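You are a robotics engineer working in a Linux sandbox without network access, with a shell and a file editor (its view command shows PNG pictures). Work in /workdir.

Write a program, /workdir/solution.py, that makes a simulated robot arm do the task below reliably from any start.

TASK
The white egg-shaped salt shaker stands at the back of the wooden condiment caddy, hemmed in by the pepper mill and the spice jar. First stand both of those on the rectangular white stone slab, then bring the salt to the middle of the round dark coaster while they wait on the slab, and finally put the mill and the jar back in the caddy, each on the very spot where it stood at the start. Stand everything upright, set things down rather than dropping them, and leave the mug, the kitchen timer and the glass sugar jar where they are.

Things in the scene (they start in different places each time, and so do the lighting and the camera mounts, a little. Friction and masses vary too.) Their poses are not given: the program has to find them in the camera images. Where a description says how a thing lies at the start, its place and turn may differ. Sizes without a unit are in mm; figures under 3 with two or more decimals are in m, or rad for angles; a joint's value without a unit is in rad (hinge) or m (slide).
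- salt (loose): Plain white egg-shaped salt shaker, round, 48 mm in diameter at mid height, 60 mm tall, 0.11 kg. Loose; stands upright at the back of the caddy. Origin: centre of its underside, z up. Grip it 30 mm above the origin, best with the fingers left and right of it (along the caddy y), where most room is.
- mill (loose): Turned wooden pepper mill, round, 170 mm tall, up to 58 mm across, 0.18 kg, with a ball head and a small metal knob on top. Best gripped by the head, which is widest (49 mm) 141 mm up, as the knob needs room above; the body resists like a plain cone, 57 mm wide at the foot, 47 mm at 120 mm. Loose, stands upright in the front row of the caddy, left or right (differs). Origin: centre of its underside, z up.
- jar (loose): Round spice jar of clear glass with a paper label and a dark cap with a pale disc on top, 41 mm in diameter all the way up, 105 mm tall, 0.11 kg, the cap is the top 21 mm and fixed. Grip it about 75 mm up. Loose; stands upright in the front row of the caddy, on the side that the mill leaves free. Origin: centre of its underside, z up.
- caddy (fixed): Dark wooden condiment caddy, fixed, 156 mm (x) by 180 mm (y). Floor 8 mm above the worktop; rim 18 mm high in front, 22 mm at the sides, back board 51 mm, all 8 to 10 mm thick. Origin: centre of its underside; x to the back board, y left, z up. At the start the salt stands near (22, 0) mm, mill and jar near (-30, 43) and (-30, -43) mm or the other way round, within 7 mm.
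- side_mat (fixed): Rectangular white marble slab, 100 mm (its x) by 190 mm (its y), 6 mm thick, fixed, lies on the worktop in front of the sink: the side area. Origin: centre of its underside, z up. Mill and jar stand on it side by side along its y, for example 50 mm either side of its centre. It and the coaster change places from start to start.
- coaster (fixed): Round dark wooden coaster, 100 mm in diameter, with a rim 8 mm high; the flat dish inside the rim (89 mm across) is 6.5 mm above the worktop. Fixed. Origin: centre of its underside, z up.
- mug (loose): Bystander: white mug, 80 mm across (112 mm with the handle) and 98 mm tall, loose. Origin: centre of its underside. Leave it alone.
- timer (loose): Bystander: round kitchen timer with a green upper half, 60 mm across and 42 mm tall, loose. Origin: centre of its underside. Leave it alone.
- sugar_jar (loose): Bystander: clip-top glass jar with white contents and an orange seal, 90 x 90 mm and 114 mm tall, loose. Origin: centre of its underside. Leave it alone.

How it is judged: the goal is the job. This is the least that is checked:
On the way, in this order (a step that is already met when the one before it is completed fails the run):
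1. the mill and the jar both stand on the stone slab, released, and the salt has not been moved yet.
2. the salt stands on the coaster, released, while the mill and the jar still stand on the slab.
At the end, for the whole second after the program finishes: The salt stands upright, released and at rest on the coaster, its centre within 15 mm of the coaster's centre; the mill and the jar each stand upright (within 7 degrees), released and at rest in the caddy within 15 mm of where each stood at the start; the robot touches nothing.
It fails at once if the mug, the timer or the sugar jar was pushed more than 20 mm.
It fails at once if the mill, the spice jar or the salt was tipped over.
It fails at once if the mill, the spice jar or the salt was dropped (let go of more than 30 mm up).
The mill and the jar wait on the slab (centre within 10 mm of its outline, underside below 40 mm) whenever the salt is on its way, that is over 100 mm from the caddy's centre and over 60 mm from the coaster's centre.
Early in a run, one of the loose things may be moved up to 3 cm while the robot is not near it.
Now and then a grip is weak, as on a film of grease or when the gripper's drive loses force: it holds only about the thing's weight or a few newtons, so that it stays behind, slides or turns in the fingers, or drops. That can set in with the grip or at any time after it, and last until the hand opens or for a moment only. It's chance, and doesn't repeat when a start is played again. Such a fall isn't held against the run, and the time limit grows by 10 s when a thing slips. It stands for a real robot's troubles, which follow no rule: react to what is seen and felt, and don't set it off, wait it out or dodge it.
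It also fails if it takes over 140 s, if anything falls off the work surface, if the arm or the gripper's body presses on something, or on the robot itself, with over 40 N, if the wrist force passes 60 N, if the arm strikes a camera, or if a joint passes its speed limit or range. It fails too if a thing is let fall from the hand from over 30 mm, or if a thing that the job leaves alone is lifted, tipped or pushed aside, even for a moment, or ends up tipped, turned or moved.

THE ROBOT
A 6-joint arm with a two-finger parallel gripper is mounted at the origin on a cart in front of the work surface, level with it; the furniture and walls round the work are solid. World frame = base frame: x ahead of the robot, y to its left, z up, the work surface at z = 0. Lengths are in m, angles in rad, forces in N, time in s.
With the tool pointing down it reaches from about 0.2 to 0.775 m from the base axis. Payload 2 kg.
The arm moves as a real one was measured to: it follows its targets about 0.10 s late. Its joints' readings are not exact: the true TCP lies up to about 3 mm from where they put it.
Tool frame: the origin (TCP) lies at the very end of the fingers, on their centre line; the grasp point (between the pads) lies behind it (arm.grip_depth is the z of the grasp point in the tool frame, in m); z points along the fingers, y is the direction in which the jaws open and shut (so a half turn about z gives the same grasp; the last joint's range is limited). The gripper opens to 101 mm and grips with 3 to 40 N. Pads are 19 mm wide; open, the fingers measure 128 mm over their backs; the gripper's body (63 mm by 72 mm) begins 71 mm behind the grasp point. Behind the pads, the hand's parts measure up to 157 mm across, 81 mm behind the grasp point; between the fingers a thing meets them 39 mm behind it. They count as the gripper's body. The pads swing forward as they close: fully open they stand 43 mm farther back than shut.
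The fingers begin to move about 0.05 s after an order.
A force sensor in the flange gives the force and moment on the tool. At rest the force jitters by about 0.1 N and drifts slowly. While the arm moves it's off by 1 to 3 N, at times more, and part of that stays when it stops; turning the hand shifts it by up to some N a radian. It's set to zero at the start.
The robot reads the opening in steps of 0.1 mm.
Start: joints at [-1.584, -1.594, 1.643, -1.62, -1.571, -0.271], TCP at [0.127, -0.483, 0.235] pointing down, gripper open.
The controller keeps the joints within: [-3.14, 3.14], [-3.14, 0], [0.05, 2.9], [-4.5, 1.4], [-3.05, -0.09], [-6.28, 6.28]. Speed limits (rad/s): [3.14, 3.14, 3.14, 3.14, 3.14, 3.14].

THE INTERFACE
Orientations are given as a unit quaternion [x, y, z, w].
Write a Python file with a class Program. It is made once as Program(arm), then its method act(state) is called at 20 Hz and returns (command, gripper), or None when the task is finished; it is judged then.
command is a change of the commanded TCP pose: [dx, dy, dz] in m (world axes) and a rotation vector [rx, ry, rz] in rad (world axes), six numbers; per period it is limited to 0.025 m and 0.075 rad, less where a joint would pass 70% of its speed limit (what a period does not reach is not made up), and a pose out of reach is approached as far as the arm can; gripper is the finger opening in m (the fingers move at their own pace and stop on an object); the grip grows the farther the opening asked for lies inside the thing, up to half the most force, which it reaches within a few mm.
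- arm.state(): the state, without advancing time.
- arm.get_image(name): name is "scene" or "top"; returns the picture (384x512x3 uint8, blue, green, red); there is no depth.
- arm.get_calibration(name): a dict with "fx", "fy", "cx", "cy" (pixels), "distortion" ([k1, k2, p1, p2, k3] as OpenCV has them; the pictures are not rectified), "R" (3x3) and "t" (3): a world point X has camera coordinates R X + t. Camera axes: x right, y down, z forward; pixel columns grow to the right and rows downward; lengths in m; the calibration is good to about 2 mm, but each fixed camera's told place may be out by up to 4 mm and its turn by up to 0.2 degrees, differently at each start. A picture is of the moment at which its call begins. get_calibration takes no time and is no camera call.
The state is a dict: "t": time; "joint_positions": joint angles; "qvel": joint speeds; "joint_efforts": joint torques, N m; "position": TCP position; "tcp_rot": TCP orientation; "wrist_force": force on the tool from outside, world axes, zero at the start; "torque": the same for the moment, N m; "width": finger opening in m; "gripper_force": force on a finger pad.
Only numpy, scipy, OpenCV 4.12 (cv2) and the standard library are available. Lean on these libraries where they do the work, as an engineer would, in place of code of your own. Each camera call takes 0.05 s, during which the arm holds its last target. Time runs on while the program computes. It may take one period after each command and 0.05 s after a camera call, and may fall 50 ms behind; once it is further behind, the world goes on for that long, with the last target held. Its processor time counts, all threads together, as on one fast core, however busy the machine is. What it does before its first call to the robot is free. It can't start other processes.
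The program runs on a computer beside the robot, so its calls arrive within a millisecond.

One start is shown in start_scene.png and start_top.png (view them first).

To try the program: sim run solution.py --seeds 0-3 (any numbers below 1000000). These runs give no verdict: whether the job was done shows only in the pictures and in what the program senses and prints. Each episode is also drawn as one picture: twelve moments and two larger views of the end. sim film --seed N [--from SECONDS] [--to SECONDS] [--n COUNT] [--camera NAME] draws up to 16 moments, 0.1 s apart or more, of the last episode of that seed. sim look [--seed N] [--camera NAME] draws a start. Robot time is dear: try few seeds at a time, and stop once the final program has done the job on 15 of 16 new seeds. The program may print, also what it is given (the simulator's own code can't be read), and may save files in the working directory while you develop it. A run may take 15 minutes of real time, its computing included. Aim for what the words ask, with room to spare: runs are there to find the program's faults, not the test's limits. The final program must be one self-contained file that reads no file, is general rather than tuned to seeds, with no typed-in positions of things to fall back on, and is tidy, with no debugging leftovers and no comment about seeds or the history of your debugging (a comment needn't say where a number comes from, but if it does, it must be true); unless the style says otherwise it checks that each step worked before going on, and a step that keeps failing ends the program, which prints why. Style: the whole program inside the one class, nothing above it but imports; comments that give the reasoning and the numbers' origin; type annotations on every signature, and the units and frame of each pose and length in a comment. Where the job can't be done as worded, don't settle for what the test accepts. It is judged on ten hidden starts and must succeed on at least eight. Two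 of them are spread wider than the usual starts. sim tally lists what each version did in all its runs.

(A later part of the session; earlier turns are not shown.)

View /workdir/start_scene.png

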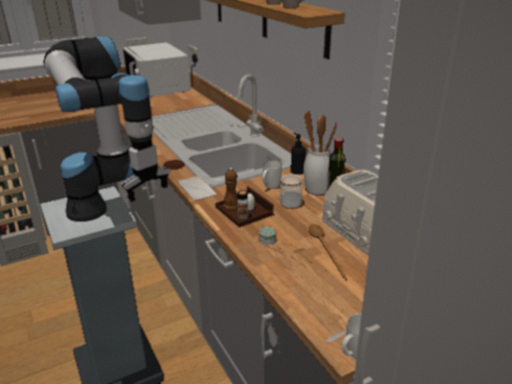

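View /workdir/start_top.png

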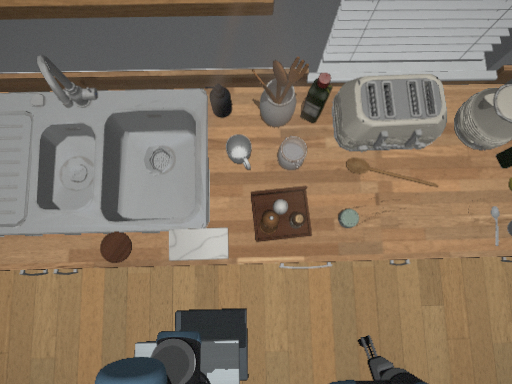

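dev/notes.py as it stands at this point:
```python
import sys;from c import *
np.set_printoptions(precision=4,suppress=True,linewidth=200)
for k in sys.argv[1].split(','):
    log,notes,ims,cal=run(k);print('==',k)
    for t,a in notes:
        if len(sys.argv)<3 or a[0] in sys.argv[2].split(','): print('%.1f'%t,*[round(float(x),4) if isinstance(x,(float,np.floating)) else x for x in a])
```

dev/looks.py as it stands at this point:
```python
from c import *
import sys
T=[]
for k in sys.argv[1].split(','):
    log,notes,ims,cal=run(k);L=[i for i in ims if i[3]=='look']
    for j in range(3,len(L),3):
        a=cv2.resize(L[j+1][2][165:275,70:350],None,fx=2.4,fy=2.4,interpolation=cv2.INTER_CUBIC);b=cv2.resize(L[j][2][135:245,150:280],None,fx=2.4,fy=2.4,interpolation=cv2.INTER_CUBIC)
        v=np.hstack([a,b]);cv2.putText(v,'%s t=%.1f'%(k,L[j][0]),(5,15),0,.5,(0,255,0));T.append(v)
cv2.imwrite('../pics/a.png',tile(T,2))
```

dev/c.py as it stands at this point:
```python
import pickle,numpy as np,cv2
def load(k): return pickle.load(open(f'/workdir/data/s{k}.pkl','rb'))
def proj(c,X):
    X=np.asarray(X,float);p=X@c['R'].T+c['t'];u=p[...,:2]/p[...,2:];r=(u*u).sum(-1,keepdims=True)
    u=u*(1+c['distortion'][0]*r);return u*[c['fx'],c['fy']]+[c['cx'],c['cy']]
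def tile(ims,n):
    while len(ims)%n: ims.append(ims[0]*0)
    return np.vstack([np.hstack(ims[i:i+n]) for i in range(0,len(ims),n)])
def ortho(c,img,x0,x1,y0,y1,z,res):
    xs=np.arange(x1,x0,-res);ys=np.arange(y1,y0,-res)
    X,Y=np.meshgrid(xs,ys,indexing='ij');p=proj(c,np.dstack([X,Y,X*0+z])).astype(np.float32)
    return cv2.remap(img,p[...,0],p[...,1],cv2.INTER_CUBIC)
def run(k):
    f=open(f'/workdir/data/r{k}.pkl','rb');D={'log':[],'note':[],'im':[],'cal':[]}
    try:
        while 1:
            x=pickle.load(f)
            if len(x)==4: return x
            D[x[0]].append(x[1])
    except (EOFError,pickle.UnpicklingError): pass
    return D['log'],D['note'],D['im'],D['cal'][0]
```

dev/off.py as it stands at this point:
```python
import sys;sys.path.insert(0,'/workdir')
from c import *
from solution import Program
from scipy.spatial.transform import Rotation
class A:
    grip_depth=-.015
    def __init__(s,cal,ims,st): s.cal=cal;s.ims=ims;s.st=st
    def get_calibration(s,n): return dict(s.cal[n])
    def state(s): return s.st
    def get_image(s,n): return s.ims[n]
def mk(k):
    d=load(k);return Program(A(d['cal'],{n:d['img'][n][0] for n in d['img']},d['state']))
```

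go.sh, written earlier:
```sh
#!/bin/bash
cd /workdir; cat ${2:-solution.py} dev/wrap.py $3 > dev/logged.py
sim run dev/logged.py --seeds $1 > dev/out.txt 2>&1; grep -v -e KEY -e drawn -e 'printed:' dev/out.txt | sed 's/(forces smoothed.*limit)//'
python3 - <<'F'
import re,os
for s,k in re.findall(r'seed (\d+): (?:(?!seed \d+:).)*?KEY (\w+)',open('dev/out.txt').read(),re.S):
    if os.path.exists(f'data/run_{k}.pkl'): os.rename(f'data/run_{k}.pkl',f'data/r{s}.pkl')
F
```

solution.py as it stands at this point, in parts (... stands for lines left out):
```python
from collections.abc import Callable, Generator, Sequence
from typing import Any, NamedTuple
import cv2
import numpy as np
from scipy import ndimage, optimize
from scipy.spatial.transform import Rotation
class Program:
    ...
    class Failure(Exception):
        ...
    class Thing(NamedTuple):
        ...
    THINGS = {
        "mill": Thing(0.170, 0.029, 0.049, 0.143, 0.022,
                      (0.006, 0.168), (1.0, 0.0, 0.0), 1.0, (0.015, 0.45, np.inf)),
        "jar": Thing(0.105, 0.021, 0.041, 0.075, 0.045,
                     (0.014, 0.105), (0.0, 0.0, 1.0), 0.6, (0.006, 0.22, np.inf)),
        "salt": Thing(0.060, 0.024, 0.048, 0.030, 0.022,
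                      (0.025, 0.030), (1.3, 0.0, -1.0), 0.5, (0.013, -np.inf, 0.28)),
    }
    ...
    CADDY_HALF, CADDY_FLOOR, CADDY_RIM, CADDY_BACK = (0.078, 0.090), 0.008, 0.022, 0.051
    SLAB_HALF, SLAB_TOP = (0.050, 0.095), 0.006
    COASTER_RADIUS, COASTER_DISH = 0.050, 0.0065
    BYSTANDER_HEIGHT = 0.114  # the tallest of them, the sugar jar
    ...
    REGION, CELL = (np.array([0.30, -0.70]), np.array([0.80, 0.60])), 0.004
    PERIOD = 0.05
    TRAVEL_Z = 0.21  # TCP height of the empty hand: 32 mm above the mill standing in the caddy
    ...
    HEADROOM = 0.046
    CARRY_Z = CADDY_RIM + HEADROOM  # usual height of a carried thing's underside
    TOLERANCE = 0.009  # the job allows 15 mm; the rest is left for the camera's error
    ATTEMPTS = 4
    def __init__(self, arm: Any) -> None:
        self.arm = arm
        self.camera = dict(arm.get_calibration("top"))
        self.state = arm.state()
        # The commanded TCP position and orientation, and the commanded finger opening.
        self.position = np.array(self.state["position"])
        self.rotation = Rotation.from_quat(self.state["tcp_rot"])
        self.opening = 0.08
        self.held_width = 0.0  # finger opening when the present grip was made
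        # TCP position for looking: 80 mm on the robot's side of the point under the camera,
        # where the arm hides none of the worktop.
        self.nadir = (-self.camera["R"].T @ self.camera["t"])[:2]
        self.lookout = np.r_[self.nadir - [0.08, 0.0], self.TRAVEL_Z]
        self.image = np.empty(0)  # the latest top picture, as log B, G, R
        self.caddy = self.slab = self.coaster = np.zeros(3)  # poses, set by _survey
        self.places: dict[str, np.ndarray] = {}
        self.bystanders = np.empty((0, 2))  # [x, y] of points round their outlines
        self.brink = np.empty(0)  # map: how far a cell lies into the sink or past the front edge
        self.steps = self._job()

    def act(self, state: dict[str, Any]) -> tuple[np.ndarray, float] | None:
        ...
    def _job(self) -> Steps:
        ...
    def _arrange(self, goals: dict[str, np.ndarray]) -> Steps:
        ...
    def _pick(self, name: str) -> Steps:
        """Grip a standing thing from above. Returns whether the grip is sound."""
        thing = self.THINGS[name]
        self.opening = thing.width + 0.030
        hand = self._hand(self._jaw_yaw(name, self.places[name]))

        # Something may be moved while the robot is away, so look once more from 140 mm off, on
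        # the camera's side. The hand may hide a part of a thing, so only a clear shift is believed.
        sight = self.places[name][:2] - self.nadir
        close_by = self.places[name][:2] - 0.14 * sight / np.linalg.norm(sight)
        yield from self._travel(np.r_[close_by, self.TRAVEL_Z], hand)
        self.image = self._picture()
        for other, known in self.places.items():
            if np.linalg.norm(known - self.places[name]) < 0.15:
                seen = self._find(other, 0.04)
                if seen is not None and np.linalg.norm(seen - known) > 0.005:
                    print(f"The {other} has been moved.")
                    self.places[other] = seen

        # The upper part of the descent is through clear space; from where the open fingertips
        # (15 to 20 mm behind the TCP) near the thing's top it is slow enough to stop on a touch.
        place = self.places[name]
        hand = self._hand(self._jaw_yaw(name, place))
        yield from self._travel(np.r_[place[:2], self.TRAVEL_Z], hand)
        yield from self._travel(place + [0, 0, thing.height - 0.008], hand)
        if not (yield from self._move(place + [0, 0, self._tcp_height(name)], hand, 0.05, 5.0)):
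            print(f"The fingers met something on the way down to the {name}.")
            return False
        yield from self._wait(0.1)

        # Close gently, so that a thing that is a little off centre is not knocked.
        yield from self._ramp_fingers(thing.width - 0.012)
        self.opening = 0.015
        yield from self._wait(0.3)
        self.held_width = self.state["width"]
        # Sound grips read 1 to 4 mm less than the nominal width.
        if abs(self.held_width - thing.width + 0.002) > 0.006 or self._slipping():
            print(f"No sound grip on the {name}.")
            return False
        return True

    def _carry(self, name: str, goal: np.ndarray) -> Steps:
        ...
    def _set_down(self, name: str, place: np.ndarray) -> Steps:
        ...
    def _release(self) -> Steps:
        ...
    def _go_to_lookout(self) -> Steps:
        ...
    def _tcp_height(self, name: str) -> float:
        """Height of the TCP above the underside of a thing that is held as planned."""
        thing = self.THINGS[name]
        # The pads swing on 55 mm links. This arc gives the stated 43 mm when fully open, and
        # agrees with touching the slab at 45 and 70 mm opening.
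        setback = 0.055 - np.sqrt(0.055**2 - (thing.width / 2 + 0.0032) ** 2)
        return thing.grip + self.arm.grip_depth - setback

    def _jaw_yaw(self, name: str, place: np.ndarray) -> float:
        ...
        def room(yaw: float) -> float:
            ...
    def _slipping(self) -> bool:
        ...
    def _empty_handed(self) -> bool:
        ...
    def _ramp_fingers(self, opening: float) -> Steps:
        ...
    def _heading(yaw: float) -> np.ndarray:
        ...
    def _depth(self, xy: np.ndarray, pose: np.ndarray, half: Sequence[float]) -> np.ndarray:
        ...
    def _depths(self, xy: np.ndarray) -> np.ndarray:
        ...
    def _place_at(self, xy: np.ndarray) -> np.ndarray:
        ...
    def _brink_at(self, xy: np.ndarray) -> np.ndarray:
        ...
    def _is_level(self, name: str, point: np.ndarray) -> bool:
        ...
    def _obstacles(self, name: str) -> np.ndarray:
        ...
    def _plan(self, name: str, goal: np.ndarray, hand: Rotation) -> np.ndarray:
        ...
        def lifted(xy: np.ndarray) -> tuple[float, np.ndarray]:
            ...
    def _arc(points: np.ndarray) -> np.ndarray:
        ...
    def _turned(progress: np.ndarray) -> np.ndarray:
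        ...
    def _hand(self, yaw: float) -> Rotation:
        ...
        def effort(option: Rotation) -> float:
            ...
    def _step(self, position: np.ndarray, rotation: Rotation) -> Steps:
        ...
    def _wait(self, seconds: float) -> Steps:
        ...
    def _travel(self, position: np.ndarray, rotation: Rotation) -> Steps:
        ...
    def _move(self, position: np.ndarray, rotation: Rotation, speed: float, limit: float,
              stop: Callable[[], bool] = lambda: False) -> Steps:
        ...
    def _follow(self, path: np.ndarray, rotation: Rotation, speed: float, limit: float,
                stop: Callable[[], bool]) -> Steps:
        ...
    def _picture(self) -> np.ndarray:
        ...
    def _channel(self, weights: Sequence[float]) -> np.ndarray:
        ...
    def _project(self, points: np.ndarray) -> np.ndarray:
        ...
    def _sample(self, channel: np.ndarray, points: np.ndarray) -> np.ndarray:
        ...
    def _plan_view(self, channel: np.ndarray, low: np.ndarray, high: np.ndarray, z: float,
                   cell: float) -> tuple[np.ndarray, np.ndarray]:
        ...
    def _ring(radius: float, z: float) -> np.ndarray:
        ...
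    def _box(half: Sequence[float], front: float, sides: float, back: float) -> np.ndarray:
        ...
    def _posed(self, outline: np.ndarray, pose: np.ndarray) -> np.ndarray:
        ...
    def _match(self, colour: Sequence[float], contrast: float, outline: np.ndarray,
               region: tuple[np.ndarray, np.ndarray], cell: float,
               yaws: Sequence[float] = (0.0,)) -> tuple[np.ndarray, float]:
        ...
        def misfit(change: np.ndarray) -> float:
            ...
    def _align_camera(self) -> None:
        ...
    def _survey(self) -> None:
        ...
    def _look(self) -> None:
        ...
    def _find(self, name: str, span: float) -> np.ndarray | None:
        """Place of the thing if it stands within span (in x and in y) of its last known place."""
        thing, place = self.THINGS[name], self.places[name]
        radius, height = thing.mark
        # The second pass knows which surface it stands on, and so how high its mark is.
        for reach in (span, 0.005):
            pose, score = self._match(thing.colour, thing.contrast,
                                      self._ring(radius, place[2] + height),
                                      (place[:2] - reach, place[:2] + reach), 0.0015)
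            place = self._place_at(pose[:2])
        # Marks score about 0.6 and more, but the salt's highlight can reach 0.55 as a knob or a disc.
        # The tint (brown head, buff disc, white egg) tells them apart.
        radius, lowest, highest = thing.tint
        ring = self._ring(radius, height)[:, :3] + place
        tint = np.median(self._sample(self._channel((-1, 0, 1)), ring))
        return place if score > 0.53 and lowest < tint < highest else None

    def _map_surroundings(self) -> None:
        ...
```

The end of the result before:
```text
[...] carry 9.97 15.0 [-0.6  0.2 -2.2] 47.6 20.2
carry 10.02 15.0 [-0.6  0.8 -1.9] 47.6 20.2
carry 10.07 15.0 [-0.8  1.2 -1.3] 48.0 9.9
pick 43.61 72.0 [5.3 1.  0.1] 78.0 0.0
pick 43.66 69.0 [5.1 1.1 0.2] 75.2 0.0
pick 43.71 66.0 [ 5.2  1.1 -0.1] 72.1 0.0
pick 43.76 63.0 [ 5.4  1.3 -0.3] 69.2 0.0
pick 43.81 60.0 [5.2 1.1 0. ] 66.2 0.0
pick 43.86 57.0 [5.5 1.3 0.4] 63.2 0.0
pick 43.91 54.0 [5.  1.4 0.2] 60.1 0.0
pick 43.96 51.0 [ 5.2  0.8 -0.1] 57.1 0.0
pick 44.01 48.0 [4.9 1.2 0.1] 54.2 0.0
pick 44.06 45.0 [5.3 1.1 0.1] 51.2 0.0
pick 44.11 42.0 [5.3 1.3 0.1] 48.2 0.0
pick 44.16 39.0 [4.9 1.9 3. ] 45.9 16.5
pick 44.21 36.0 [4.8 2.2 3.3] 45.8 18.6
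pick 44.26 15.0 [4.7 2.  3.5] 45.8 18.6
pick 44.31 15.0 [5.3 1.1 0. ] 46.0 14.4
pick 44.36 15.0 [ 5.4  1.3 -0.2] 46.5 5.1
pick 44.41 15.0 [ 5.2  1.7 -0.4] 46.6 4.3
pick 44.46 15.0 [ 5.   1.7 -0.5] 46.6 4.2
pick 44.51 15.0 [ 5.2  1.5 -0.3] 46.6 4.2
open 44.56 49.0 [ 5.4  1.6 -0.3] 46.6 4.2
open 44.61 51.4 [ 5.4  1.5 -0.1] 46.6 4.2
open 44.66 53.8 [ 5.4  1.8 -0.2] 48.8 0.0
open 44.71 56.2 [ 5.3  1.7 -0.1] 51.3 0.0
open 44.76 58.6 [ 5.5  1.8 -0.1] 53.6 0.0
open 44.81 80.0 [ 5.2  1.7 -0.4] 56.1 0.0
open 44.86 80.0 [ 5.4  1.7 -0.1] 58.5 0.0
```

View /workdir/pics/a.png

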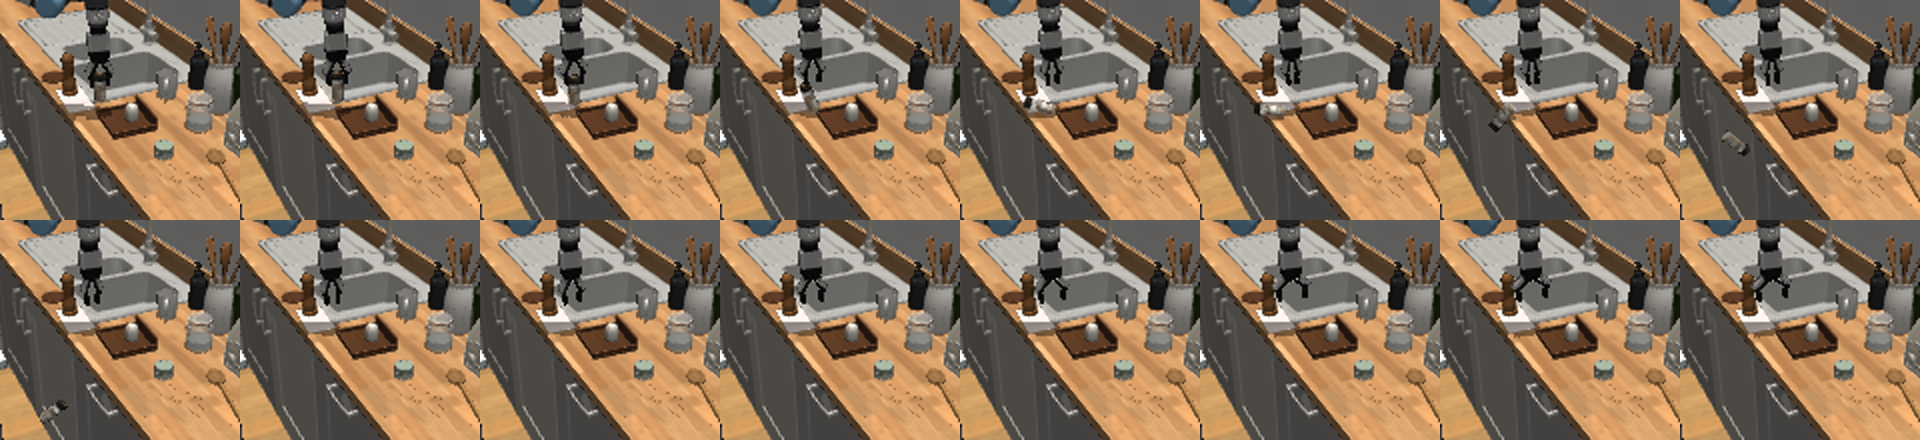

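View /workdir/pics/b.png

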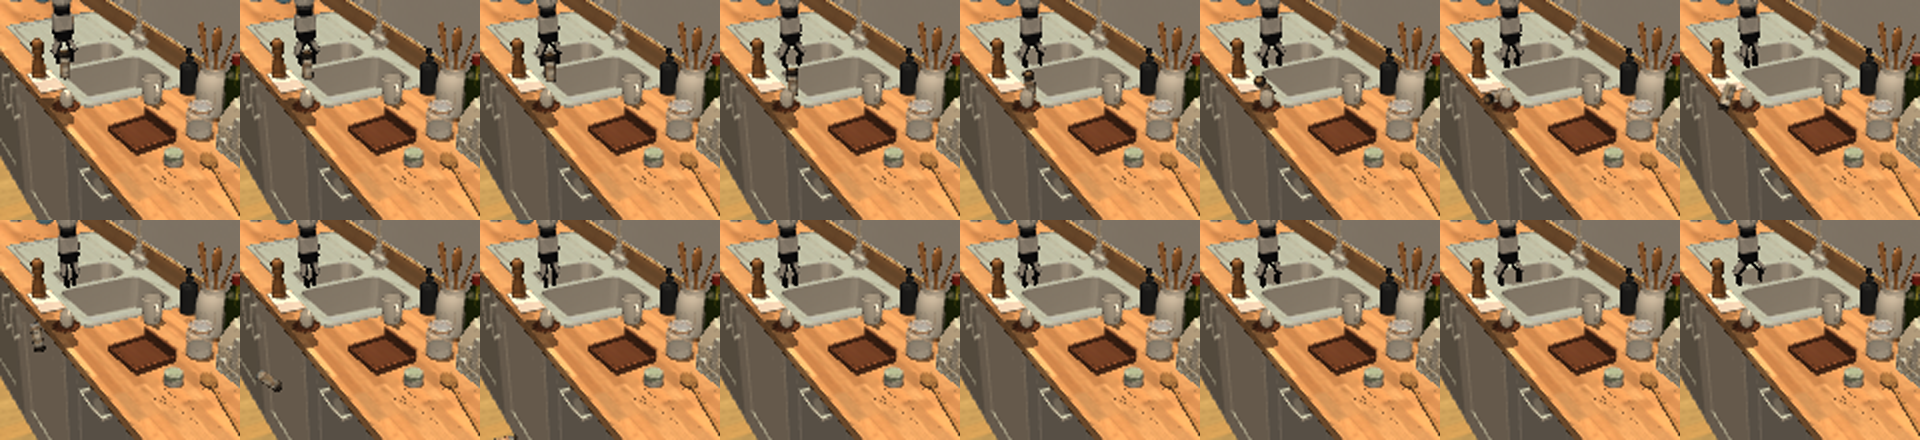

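```bash
cd /workdir; cat > dev/inj3.py <<'E'
_L=Program
class Program(_L):
    PLANS=[{1:(2.3,12,.0005),4:(3.4,12,.0005)},{0:(2.0,12,.0005),3:(3.6,12,.0008)}]
    n=-1;f0=None
    def _pick(s,n):
        if s.n==-1: s.places[n]=s.places[n]+[.018,-.02,0]
        return (yield from super()._pick(n))
    def _carry(s,n,g):
        F=s.PLANS[int(s.caddy[1]<-.3)]
        s.n+=1;s.f0=(s.state['t'],F[s.n],s.held_width) if s.n in F else None
        yield from super()._carry(n,g)
    def act(s,st):
        r=super().act(st)
        if r is not None and s.f0 and s.tag in('carry','lower'):
            t0,(d,T,o),w=s.f0
            if t0+d<=st['t']<t0+d+T: r=(r[0],w+o)
        return r
E
dev/go.sh 22-23 solution.py dev/inj3.py; python3 dev/notes.py 22,23 pick,down,error; cd dev; python3 looks.py 22,23
```

View /workdir/pics/a.png

```text
seed 22: ran (37.73 s, 0.53 s of it while the program computed)
  peaks : {'wrist_N': 1.23, 'joint_speed': 0.28}
    No sound grip on the mill.
    No sound grip on the mill.
    No sound grip on the mill.
    No sound grip on the mill.
    Stopped at 36.3 s: the mill is not at its place after 4 attempts.
seed 23: ran (30.27 s, 0.52 s of it while the program computed)
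  peaks : {'wrist_N': 22.43, 'joint_speed': 0.48}
    The fingers met something on the way down to the mill.
    The fingers met something on the way down to the mill.
    The fingers met something on the way down to the mill.
    The fingers met something on the way down to the mill.
    Stopped at 28.8 s: the mill is not at its place after 4 attempts.
2 run
== 22
7.6 pick mill False [ 0.5893 -0.362   0.008 ] 0.015
16.0 pick mill False [ 0.5914 -0.3602  0.008 ] 0.015
24.5 pick mill False [ 0.5917 -0.3587  0.008 ] 0.015
32.9 pick mill False [ 0.5919 -0.3574  0.008 ] 0.015
== 23
6.2 pick mill False [ 0.6283 -0.311   0.008 ] 0.0793
12.8 pick mill False [ 0.6284 -0.311   0.008 ] 0.0793
19.4 pick mill False [ 0.6284 -0.3109  0.008 ] 0.0793
26.0 pick mill False [ 0.6284 -0.3108  0.008 ] 0.0793
```

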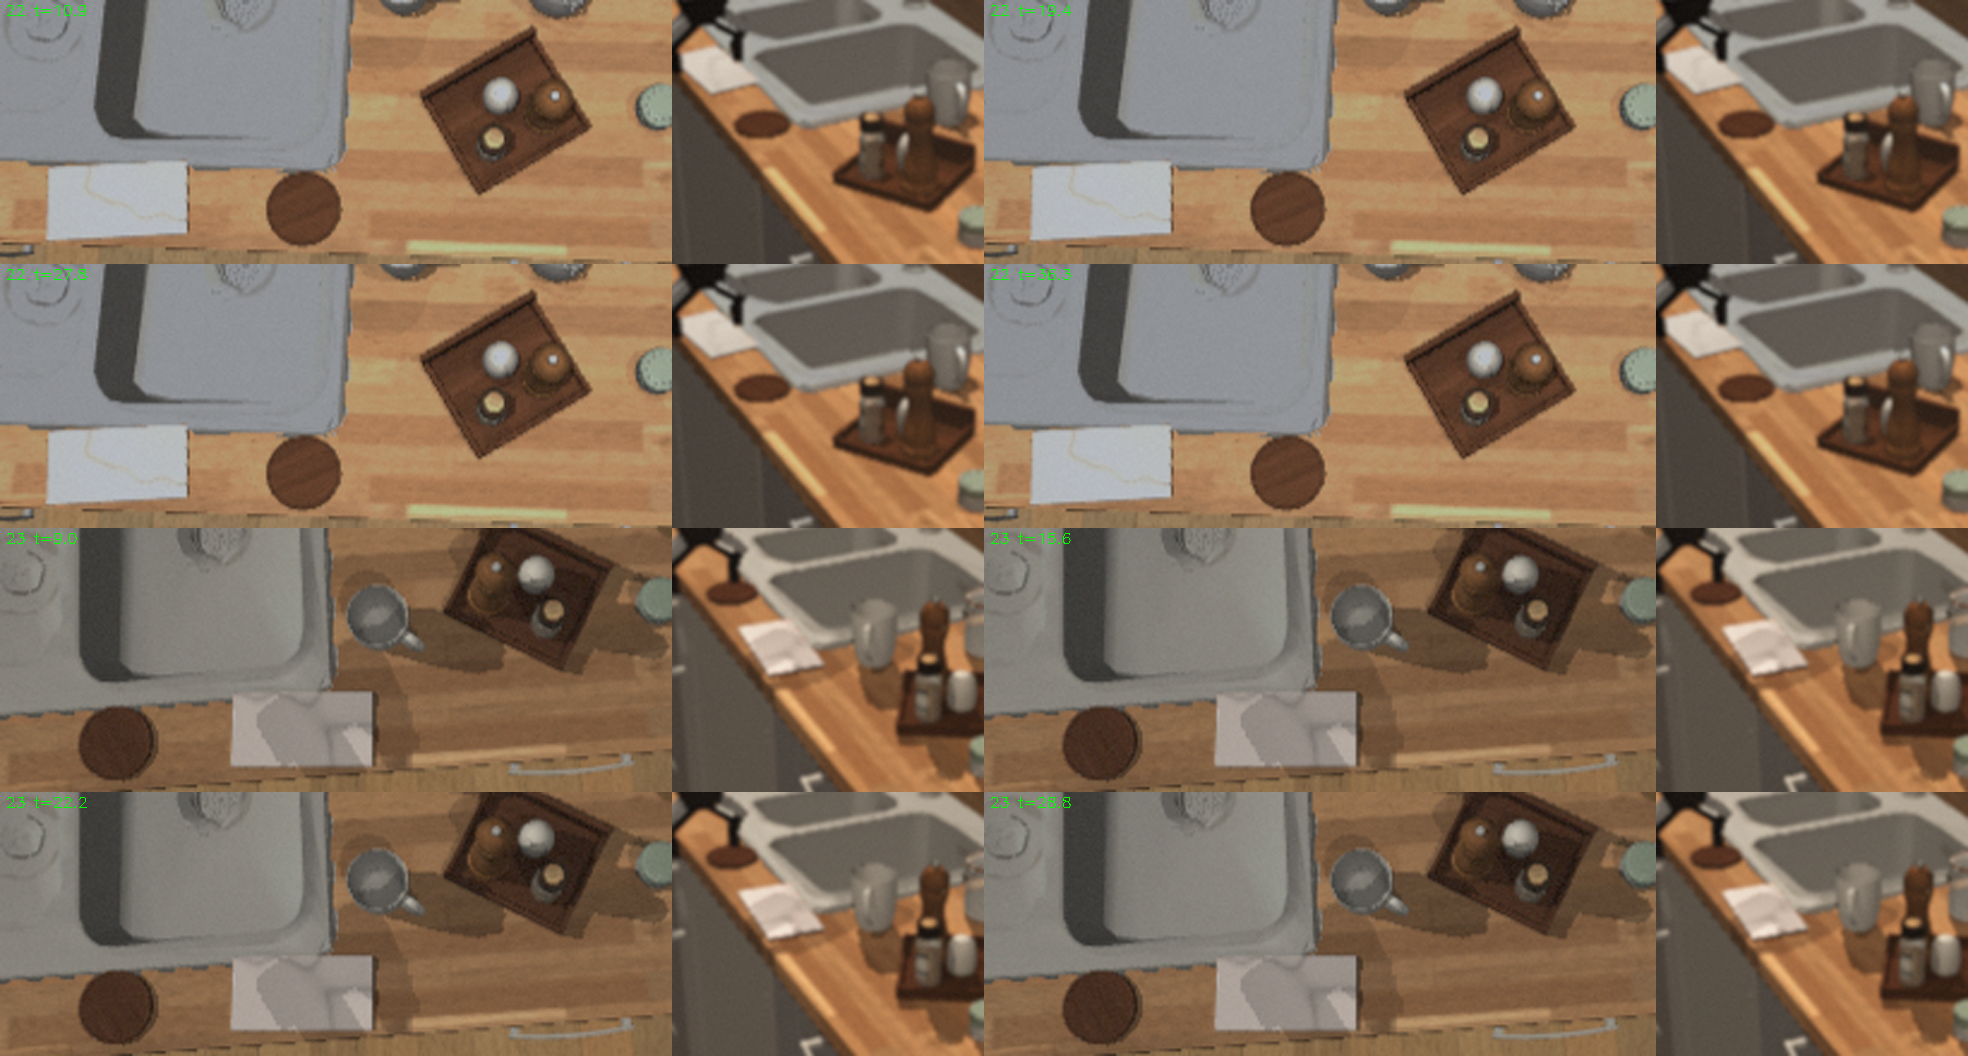

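```bash
cd /workdir/dev; python3 notes.py 22,23,8 find | grep -e pick -e == | head -30; python3 - <<'E'
from c import *
T=[]
for k in(22,23,8,12):
    ims=[i for i in run(k)[2] if i[3]=='pick']
    for i in ims[::2][:(1 if k>20 else 5)]: T.append(i[2])
cv2.imwrite('../pics/a.png',tile(T[:8],4))
E
```

View /workdir/pics/a.png

```text
== 22
3.8 find mill None 0.2451 pick
3.8 find jar None 0.2362 pick
3.8 find salt None 0.4969 pick
12.2 find mill None 0.2541 pick
12.2 find jar None 0.2532 pick
12.2 find salt None 0.481 pick
20.7 find mill None 0.2364 pick
20.7 find jar None 0.2616 pick
20.7 find salt None 0.4966 pick
29.1 find mill None 0.2496 pick
29.1 find jar None 0.2624 pick
29.1 find salt None 0.4983 pick
== 23
3.8 find mill None 0.3854 pick
3.8 find jar None 0.4756 pick
3.8 find salt None 0.4084 pick
10.4 find mill None 0.3838 pick
10.4 find jar None 0.4831 pick
10.4 find salt None 0.409 pick
17.0 find mill None 0.3831 pick
17.0 find jar None 0.4859 pick
17.0 find salt None 0.4173 pick
23.6 find mill None 0.38 pick
23.6 find jar None 0.4775 pick
23.6 find salt None 0.4145 pick
== 8
3.7 find mill [ 0.5504 -0.2956  0.008 ] 0.678 pick
3.7 find jar [ 0.5526 -0.3785  0.008 ] 0.7794 pick
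3.7 find salt [ 0.6041 -0.3281  0.008 ] 0.673 pick
```

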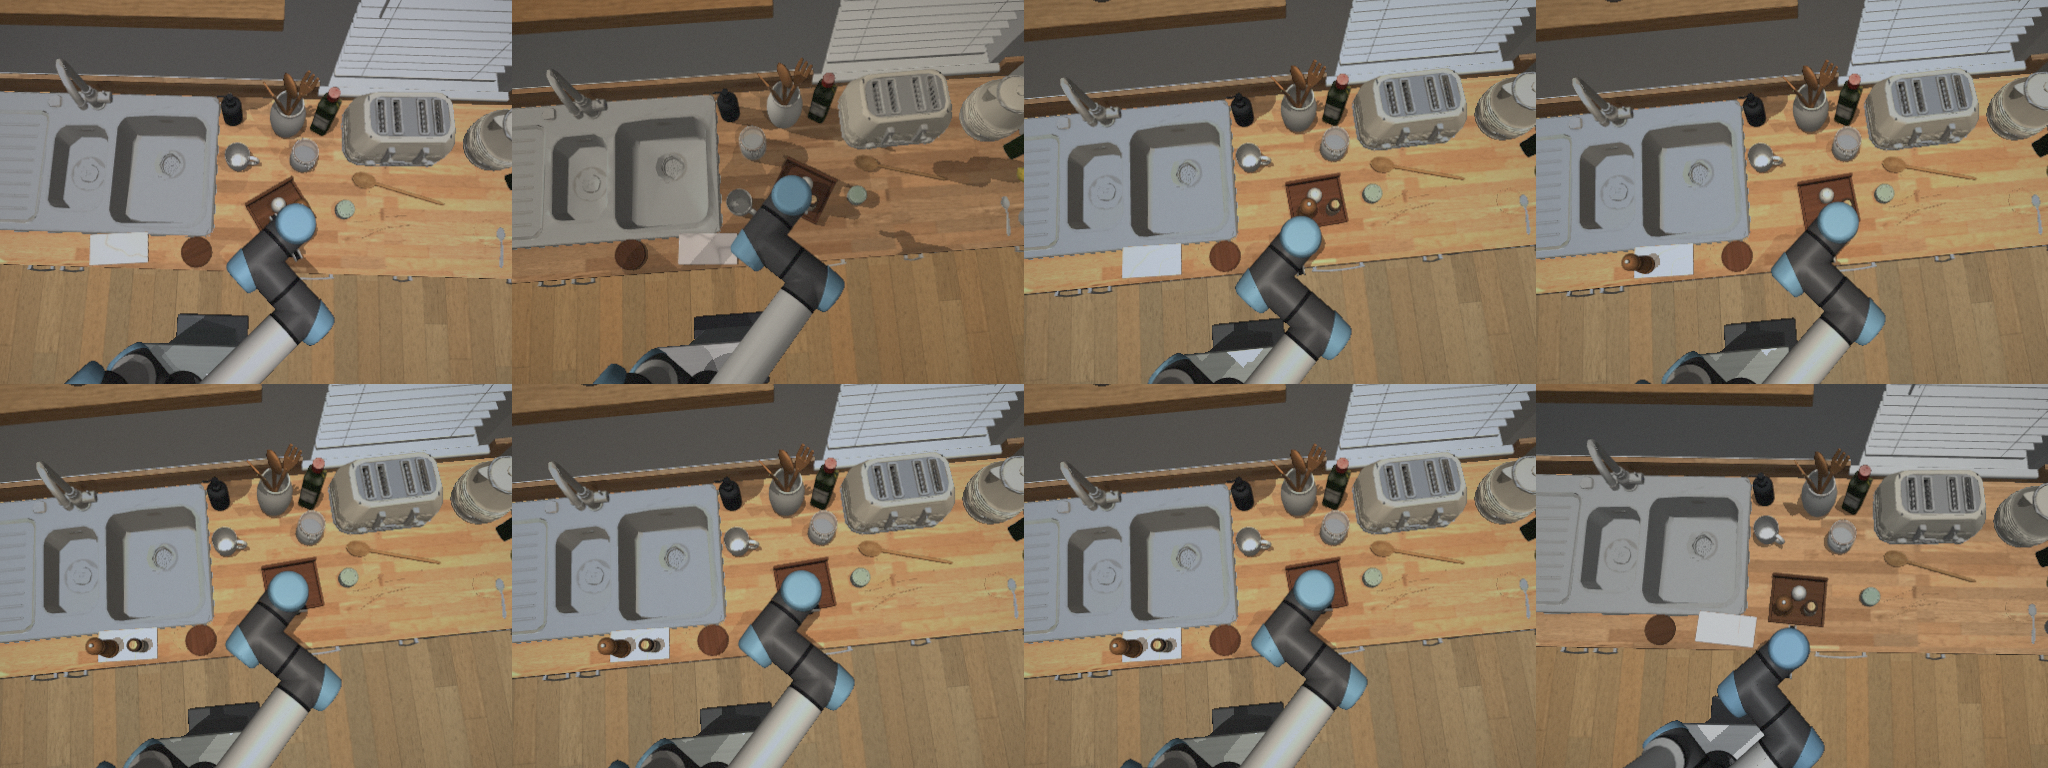

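```bash
cd /workdir; python3 - <<'E'
s=open('solution.py').read()
def rep(a,b):
    global s
    assert s.count(a)==1,a
    s=s.replace(a,b)
def between(a,b,new):
    global s
    i=s.index(a);j=s.index(b,i);s=s[:i]+new+s[j:]
between('''        thing = self.THINGS[name]
        self.opening = thing.width + 0.030''','        yield from self._travel(np.r_[place[:2], self.TRAVEL_Z], hand)','''        thing, place = self.THINGS[name], self.places[name]
        hand = self._hand(self._jaw_yaw(name, place))
        self.opening = thing.width + 0.030
        # The upper part of the descent is through clear space; from where the open fingertips
        # (15 to 20 mm behind the TCP) near the thing's top it is slow enough to stop on a touch.
''')
rep('''        self.nadir = (-self.camera["R"].T @ self.camera["t"])[:2]
        self.lookout = np.r_[self.nadir - [0.08, 0.0], self.TRAVEL_Z]''','''        nadir = (-self.camera["R"].T @ self.camera["t"])[:2]
        self.lookout = np.r_[nadir - [0.08, 0.0], self.TRAVEL_Z]''')
open('solution.py','w').write(s)
s=open('dev/inj3.py').read()
between('    def _pick','    def _carry','')
open('dev/inj3.py','w').write(s)
E
dev/go.sh 22-23 solution.py dev/inj3.py; python3 dev/notes.py 22,23 pick,down,error; cd dev; python3 looks.py 22,23
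```

View /workdir/pics/a.png

```text
seed 22: ran (116.14 s, 0.99 s of it while the program computed)
  peaks : {'wrist_N': 6.1, 'joint_speed': 0.49}
    The jar slipped at 26.9 s.
    The jar slipped at 74.4 s.
    Done at 114.7 s.
seed 23: ran (117.9 s, 1.15 s of it while the program computed)
  peaks : {'wrist_N': 6.56, 'joint_speed': 0.58}
    The mill slipped at 9.2 s.
    The salt slipped at 55.5 s.
    Done at 116.5 s.
2 run
== 22
7.0 pick mill True [ 0.5713 -0.342   0.008 ] 0.0475
16.2 down mill 0.0004
19.9 error mill [0.0046 0.0027 0.    ]
24.5 pick jar True [ 0.5269 -0.2699  0.008 ] 0.0402
31.4 down jar -0.0001
34.4 error jar [ 0.0581 -0.2981 -0.006 ]
38.9 pick jar True [ 0.4956 -0.1129  0.    ] 0.0402
46.8 down jar 0.0002
50.5 error jar [0.0019 0.0009 0.    ]
55.6 pick salt True [ 0.5954 -0.2802  0.008 ] 0.0456
61.9 down salt 0.0017
65.7 error salt [ 0.0032 -0.0018  0.    ]
70.9 pick jar True [0.4394 0.1861 0.006 ] 0.0402
78.9 down jar -0.0003
82.1 error jar [ 0.0001  0.1491 -0.008 ]
86.7 pick jar True [ 0.5269 -0.1208  0.    ] 0.0402
93.7 down jar 0.0001
96.8 error jar [-0.0014 -0.0003  0.    ]
102.0 pick mill True [0.4351 0.2876 0.006 ] 0.0477
111.7 down mill 0.0003
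114.7 error mill [-0.0028 -0.004   0.    ]
== 23
7.1 pick mill True [ 0.6102 -0.2911  0.008 ] 0.0474
13.6 down mill 0.0003
16.4 error mill [ 0.0651 -0.3074 -0.006 ]
20.6 pick mill True [ 0.5042 -0.2806  0.    ] 0.0468
27.2 down mill 0.0006
30.2 error mill [0.0021 0.0014 0.    ]
35.2 pick jar True [ 0.5627 -0.3635  0.008 ] 0.0402
43.5 down jar 0.0002
46.4 error jar [ 0.0002 -0.0011  0.    ]
51.7 pick salt True [ 0.6273 -0.3538  0.008 ] 0.0451
62.9 down salt -0.0
66.8 error salt [ 0.171  -0.5548  0.0015]
72.5 pick salt True [ 0.6167 -0.3287  0.008 ] 0.0457
81.3 down salt 0.0017
85.6 error salt [ 0.0037 -0.0035  0.    ]
90.0 pick jar True [ 0.4349 -0.0741  0.006 ] 0.0402
98.2 down jar 0.0001
101.6 error jar [ 0.0008 -0.0009  0.    ]
106.1 pick mill True [0.4413 0.0282 0.006 ] 0.0469
113.3 down mill 0.0005
116.5 error mill [-0.0003  0.0006  0.    ]
```

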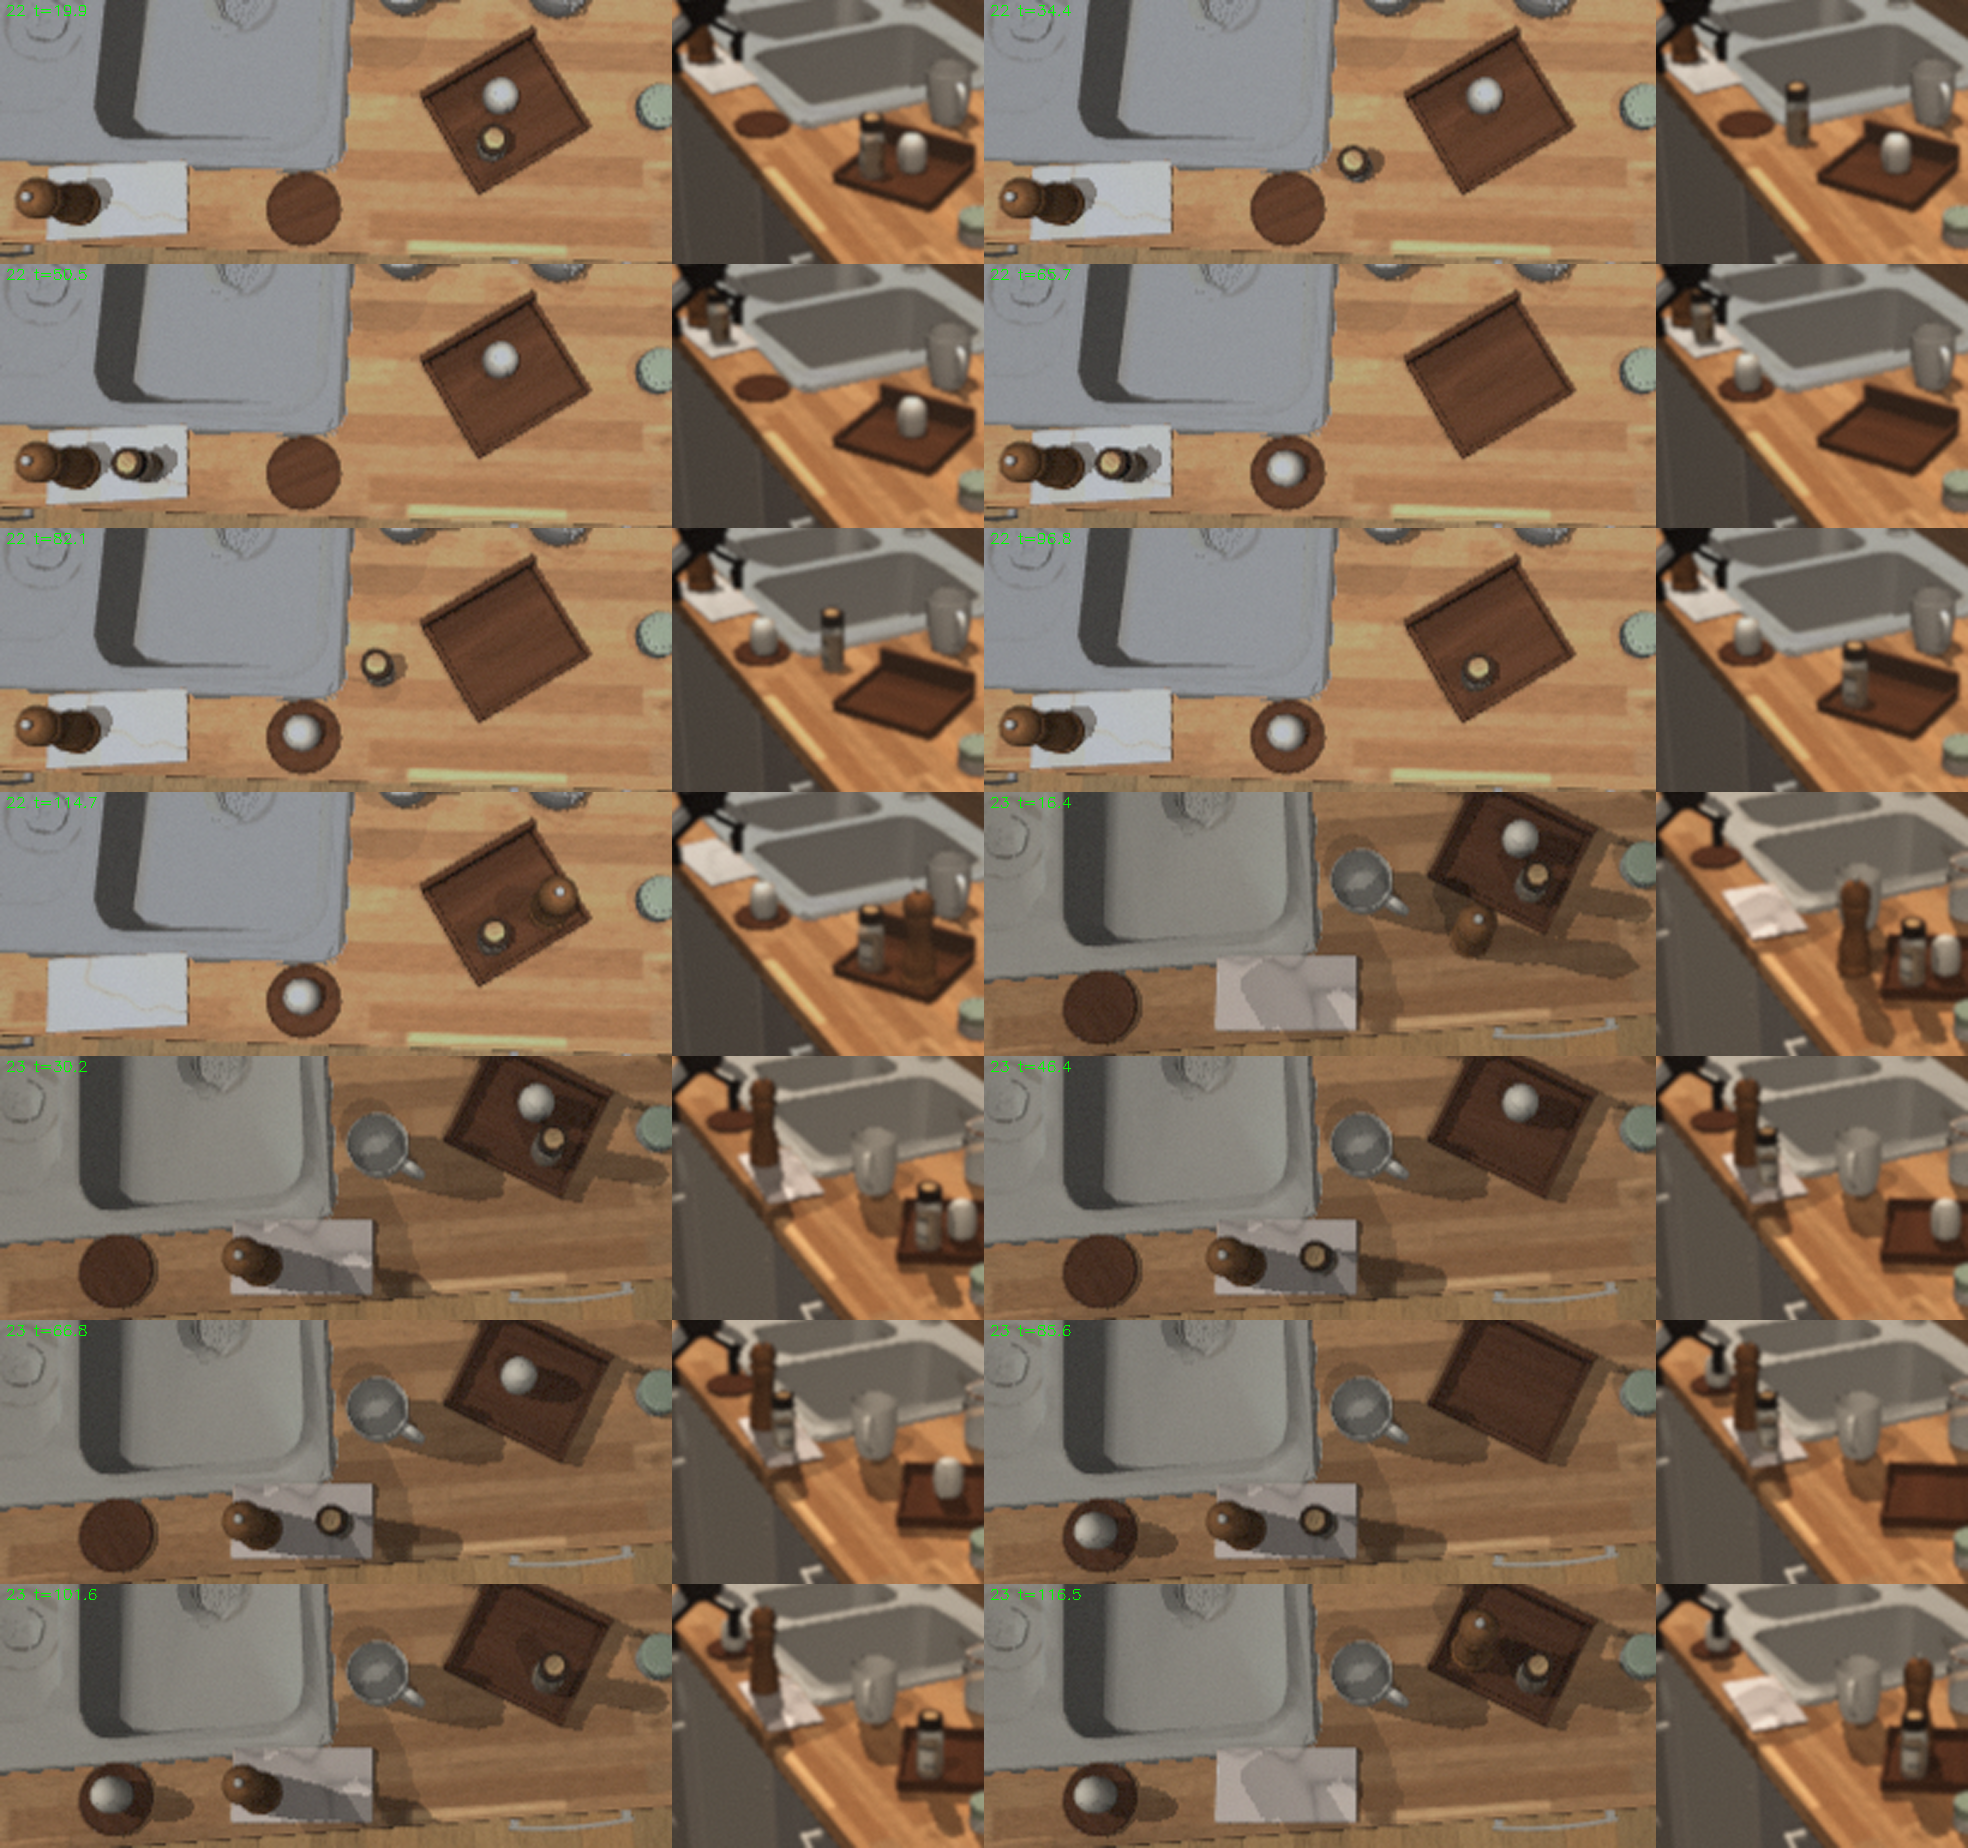

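```bash
cd /workdir/dev; cat > t6.py <<'E'
from off import *
def elong(p):
    pl=p.places['salt'];v,g=p._plan_view(p._channel((-1,0,1)),pl[:2]-.04,pl[:2]+.04,pl[2]+.03,.001)
    from scipy import ndimage
    lab,_=ndimage.label(v<.38);pts=g[lab==lab[40,40]];return 4*np.sqrt(np.linalg.eigvalsh(np.cov(pts.T)))*1000
np.set_printoptions(precision=1,suppress=True,linewidth=200)
for k in list(range(12))+[12,22,23]:
    log,notes,ims,cal=run(k);q=np.abs([l[1]['qvel'] for l in log]);j=q.max(0).argmax()
    d=load(k);p=Program(A(d['cal'],{n:d['img'][n][0] for n in d['img']},d['state']));p.image=p._picture();p._survey();o=[elong(p)]
    p.arm.ims={'top':[i for i in ims if i[1]=='top'][-1][2]};p.image=p._picture();p.places['salt']=p._place_at(p.coaster[:2]);r=p._find('salt',.04)
    if r is not None: p.places['salt']=r;o.append(elong(p))
    print(k,q.max(0),log[q[:,j].argmax()][0],o)
for k in range(13,22):
    d=load(k);p=Program(A(d['cal'],{n:d['img'][n][0] for n in d['img']},d['state']));p.image=p._picture();p._survey();print(k,elong(p))
E
python3 t6.py
```

```text
0 [0.9 0.8 0.7 0.6 0.  1.9] open [array([51.4, 54. ]), array([50.4, 62.9])]
1 [0.9 0.7 0.9 0.6 0.  1.9] open [array([49.8, 56. ]), array([51.6, 59.2])]
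2 [1.  0.8 1.  0.6 0.  1.1] bring [array([51.6, 55.4]), array([49.3, 62. ])]
3 [0.9 0.7 0.9 0.6 0.  1. ] pick [array([49.9, 54.9])]
4 [0.9 0.7 0.9 0.6 0.  1.5] bring [array([48.7, 53.2]), array([49.2, 59.8])]
5 [1.  0.7 0.7 0.6 0.  1.1] bring [array([49.5, 51. ]), array([48.6, 52. ])]
6 [1.  0.7 0.9 0.6 0.  1.7] bring [array([50. , 54.7]), array([50.6, 53.7])]
7 [0.9 0.7 0.9 0.6 0.  1.9] open [array([49.6, 55. ]), array([49.6, 59.7])]
8 [0.9 0.7 0.8 0.8 0.  1.1] open [array([44.4, 51.6]), array([48.5, 51.2])]
9 [1.  0.8 0.9 0.5 0.  1. ] open [array([49.6, 51.2])]
10 [0.9 0.8 0.9 0.6 0.  1.9] open [array([49.3, 52.7]), array([52. , 59.8])]
11 [1.  0.7 0.7 0.6 0.  1.1] bring [array([49.9, 54.4]), array([50.3, 53.6])]
12 [0.8 0.6 0.6 0.6 0.  1.4] pick [array([50.6, 53.1])]
22 [0.9 0.7 0.8 0.8 0.  1.6] open [array([49.6, 52.3]), array([49.5, 52.2])]
23 [0.9 0.7 1.  0.8 0.  1.8] open [array([51.1, 57.5]), array([49.8, 60.9])]
13 [49.9 53.2]
14 [51.  56.6]
15 [49.  53.5]
16 [48.8 54.4]
17 [45.8 51.8]
18 [50.  52.6]
19 [50.2 52.9]
20 [51.9 57.5]
21 [50.6 55.5]
```

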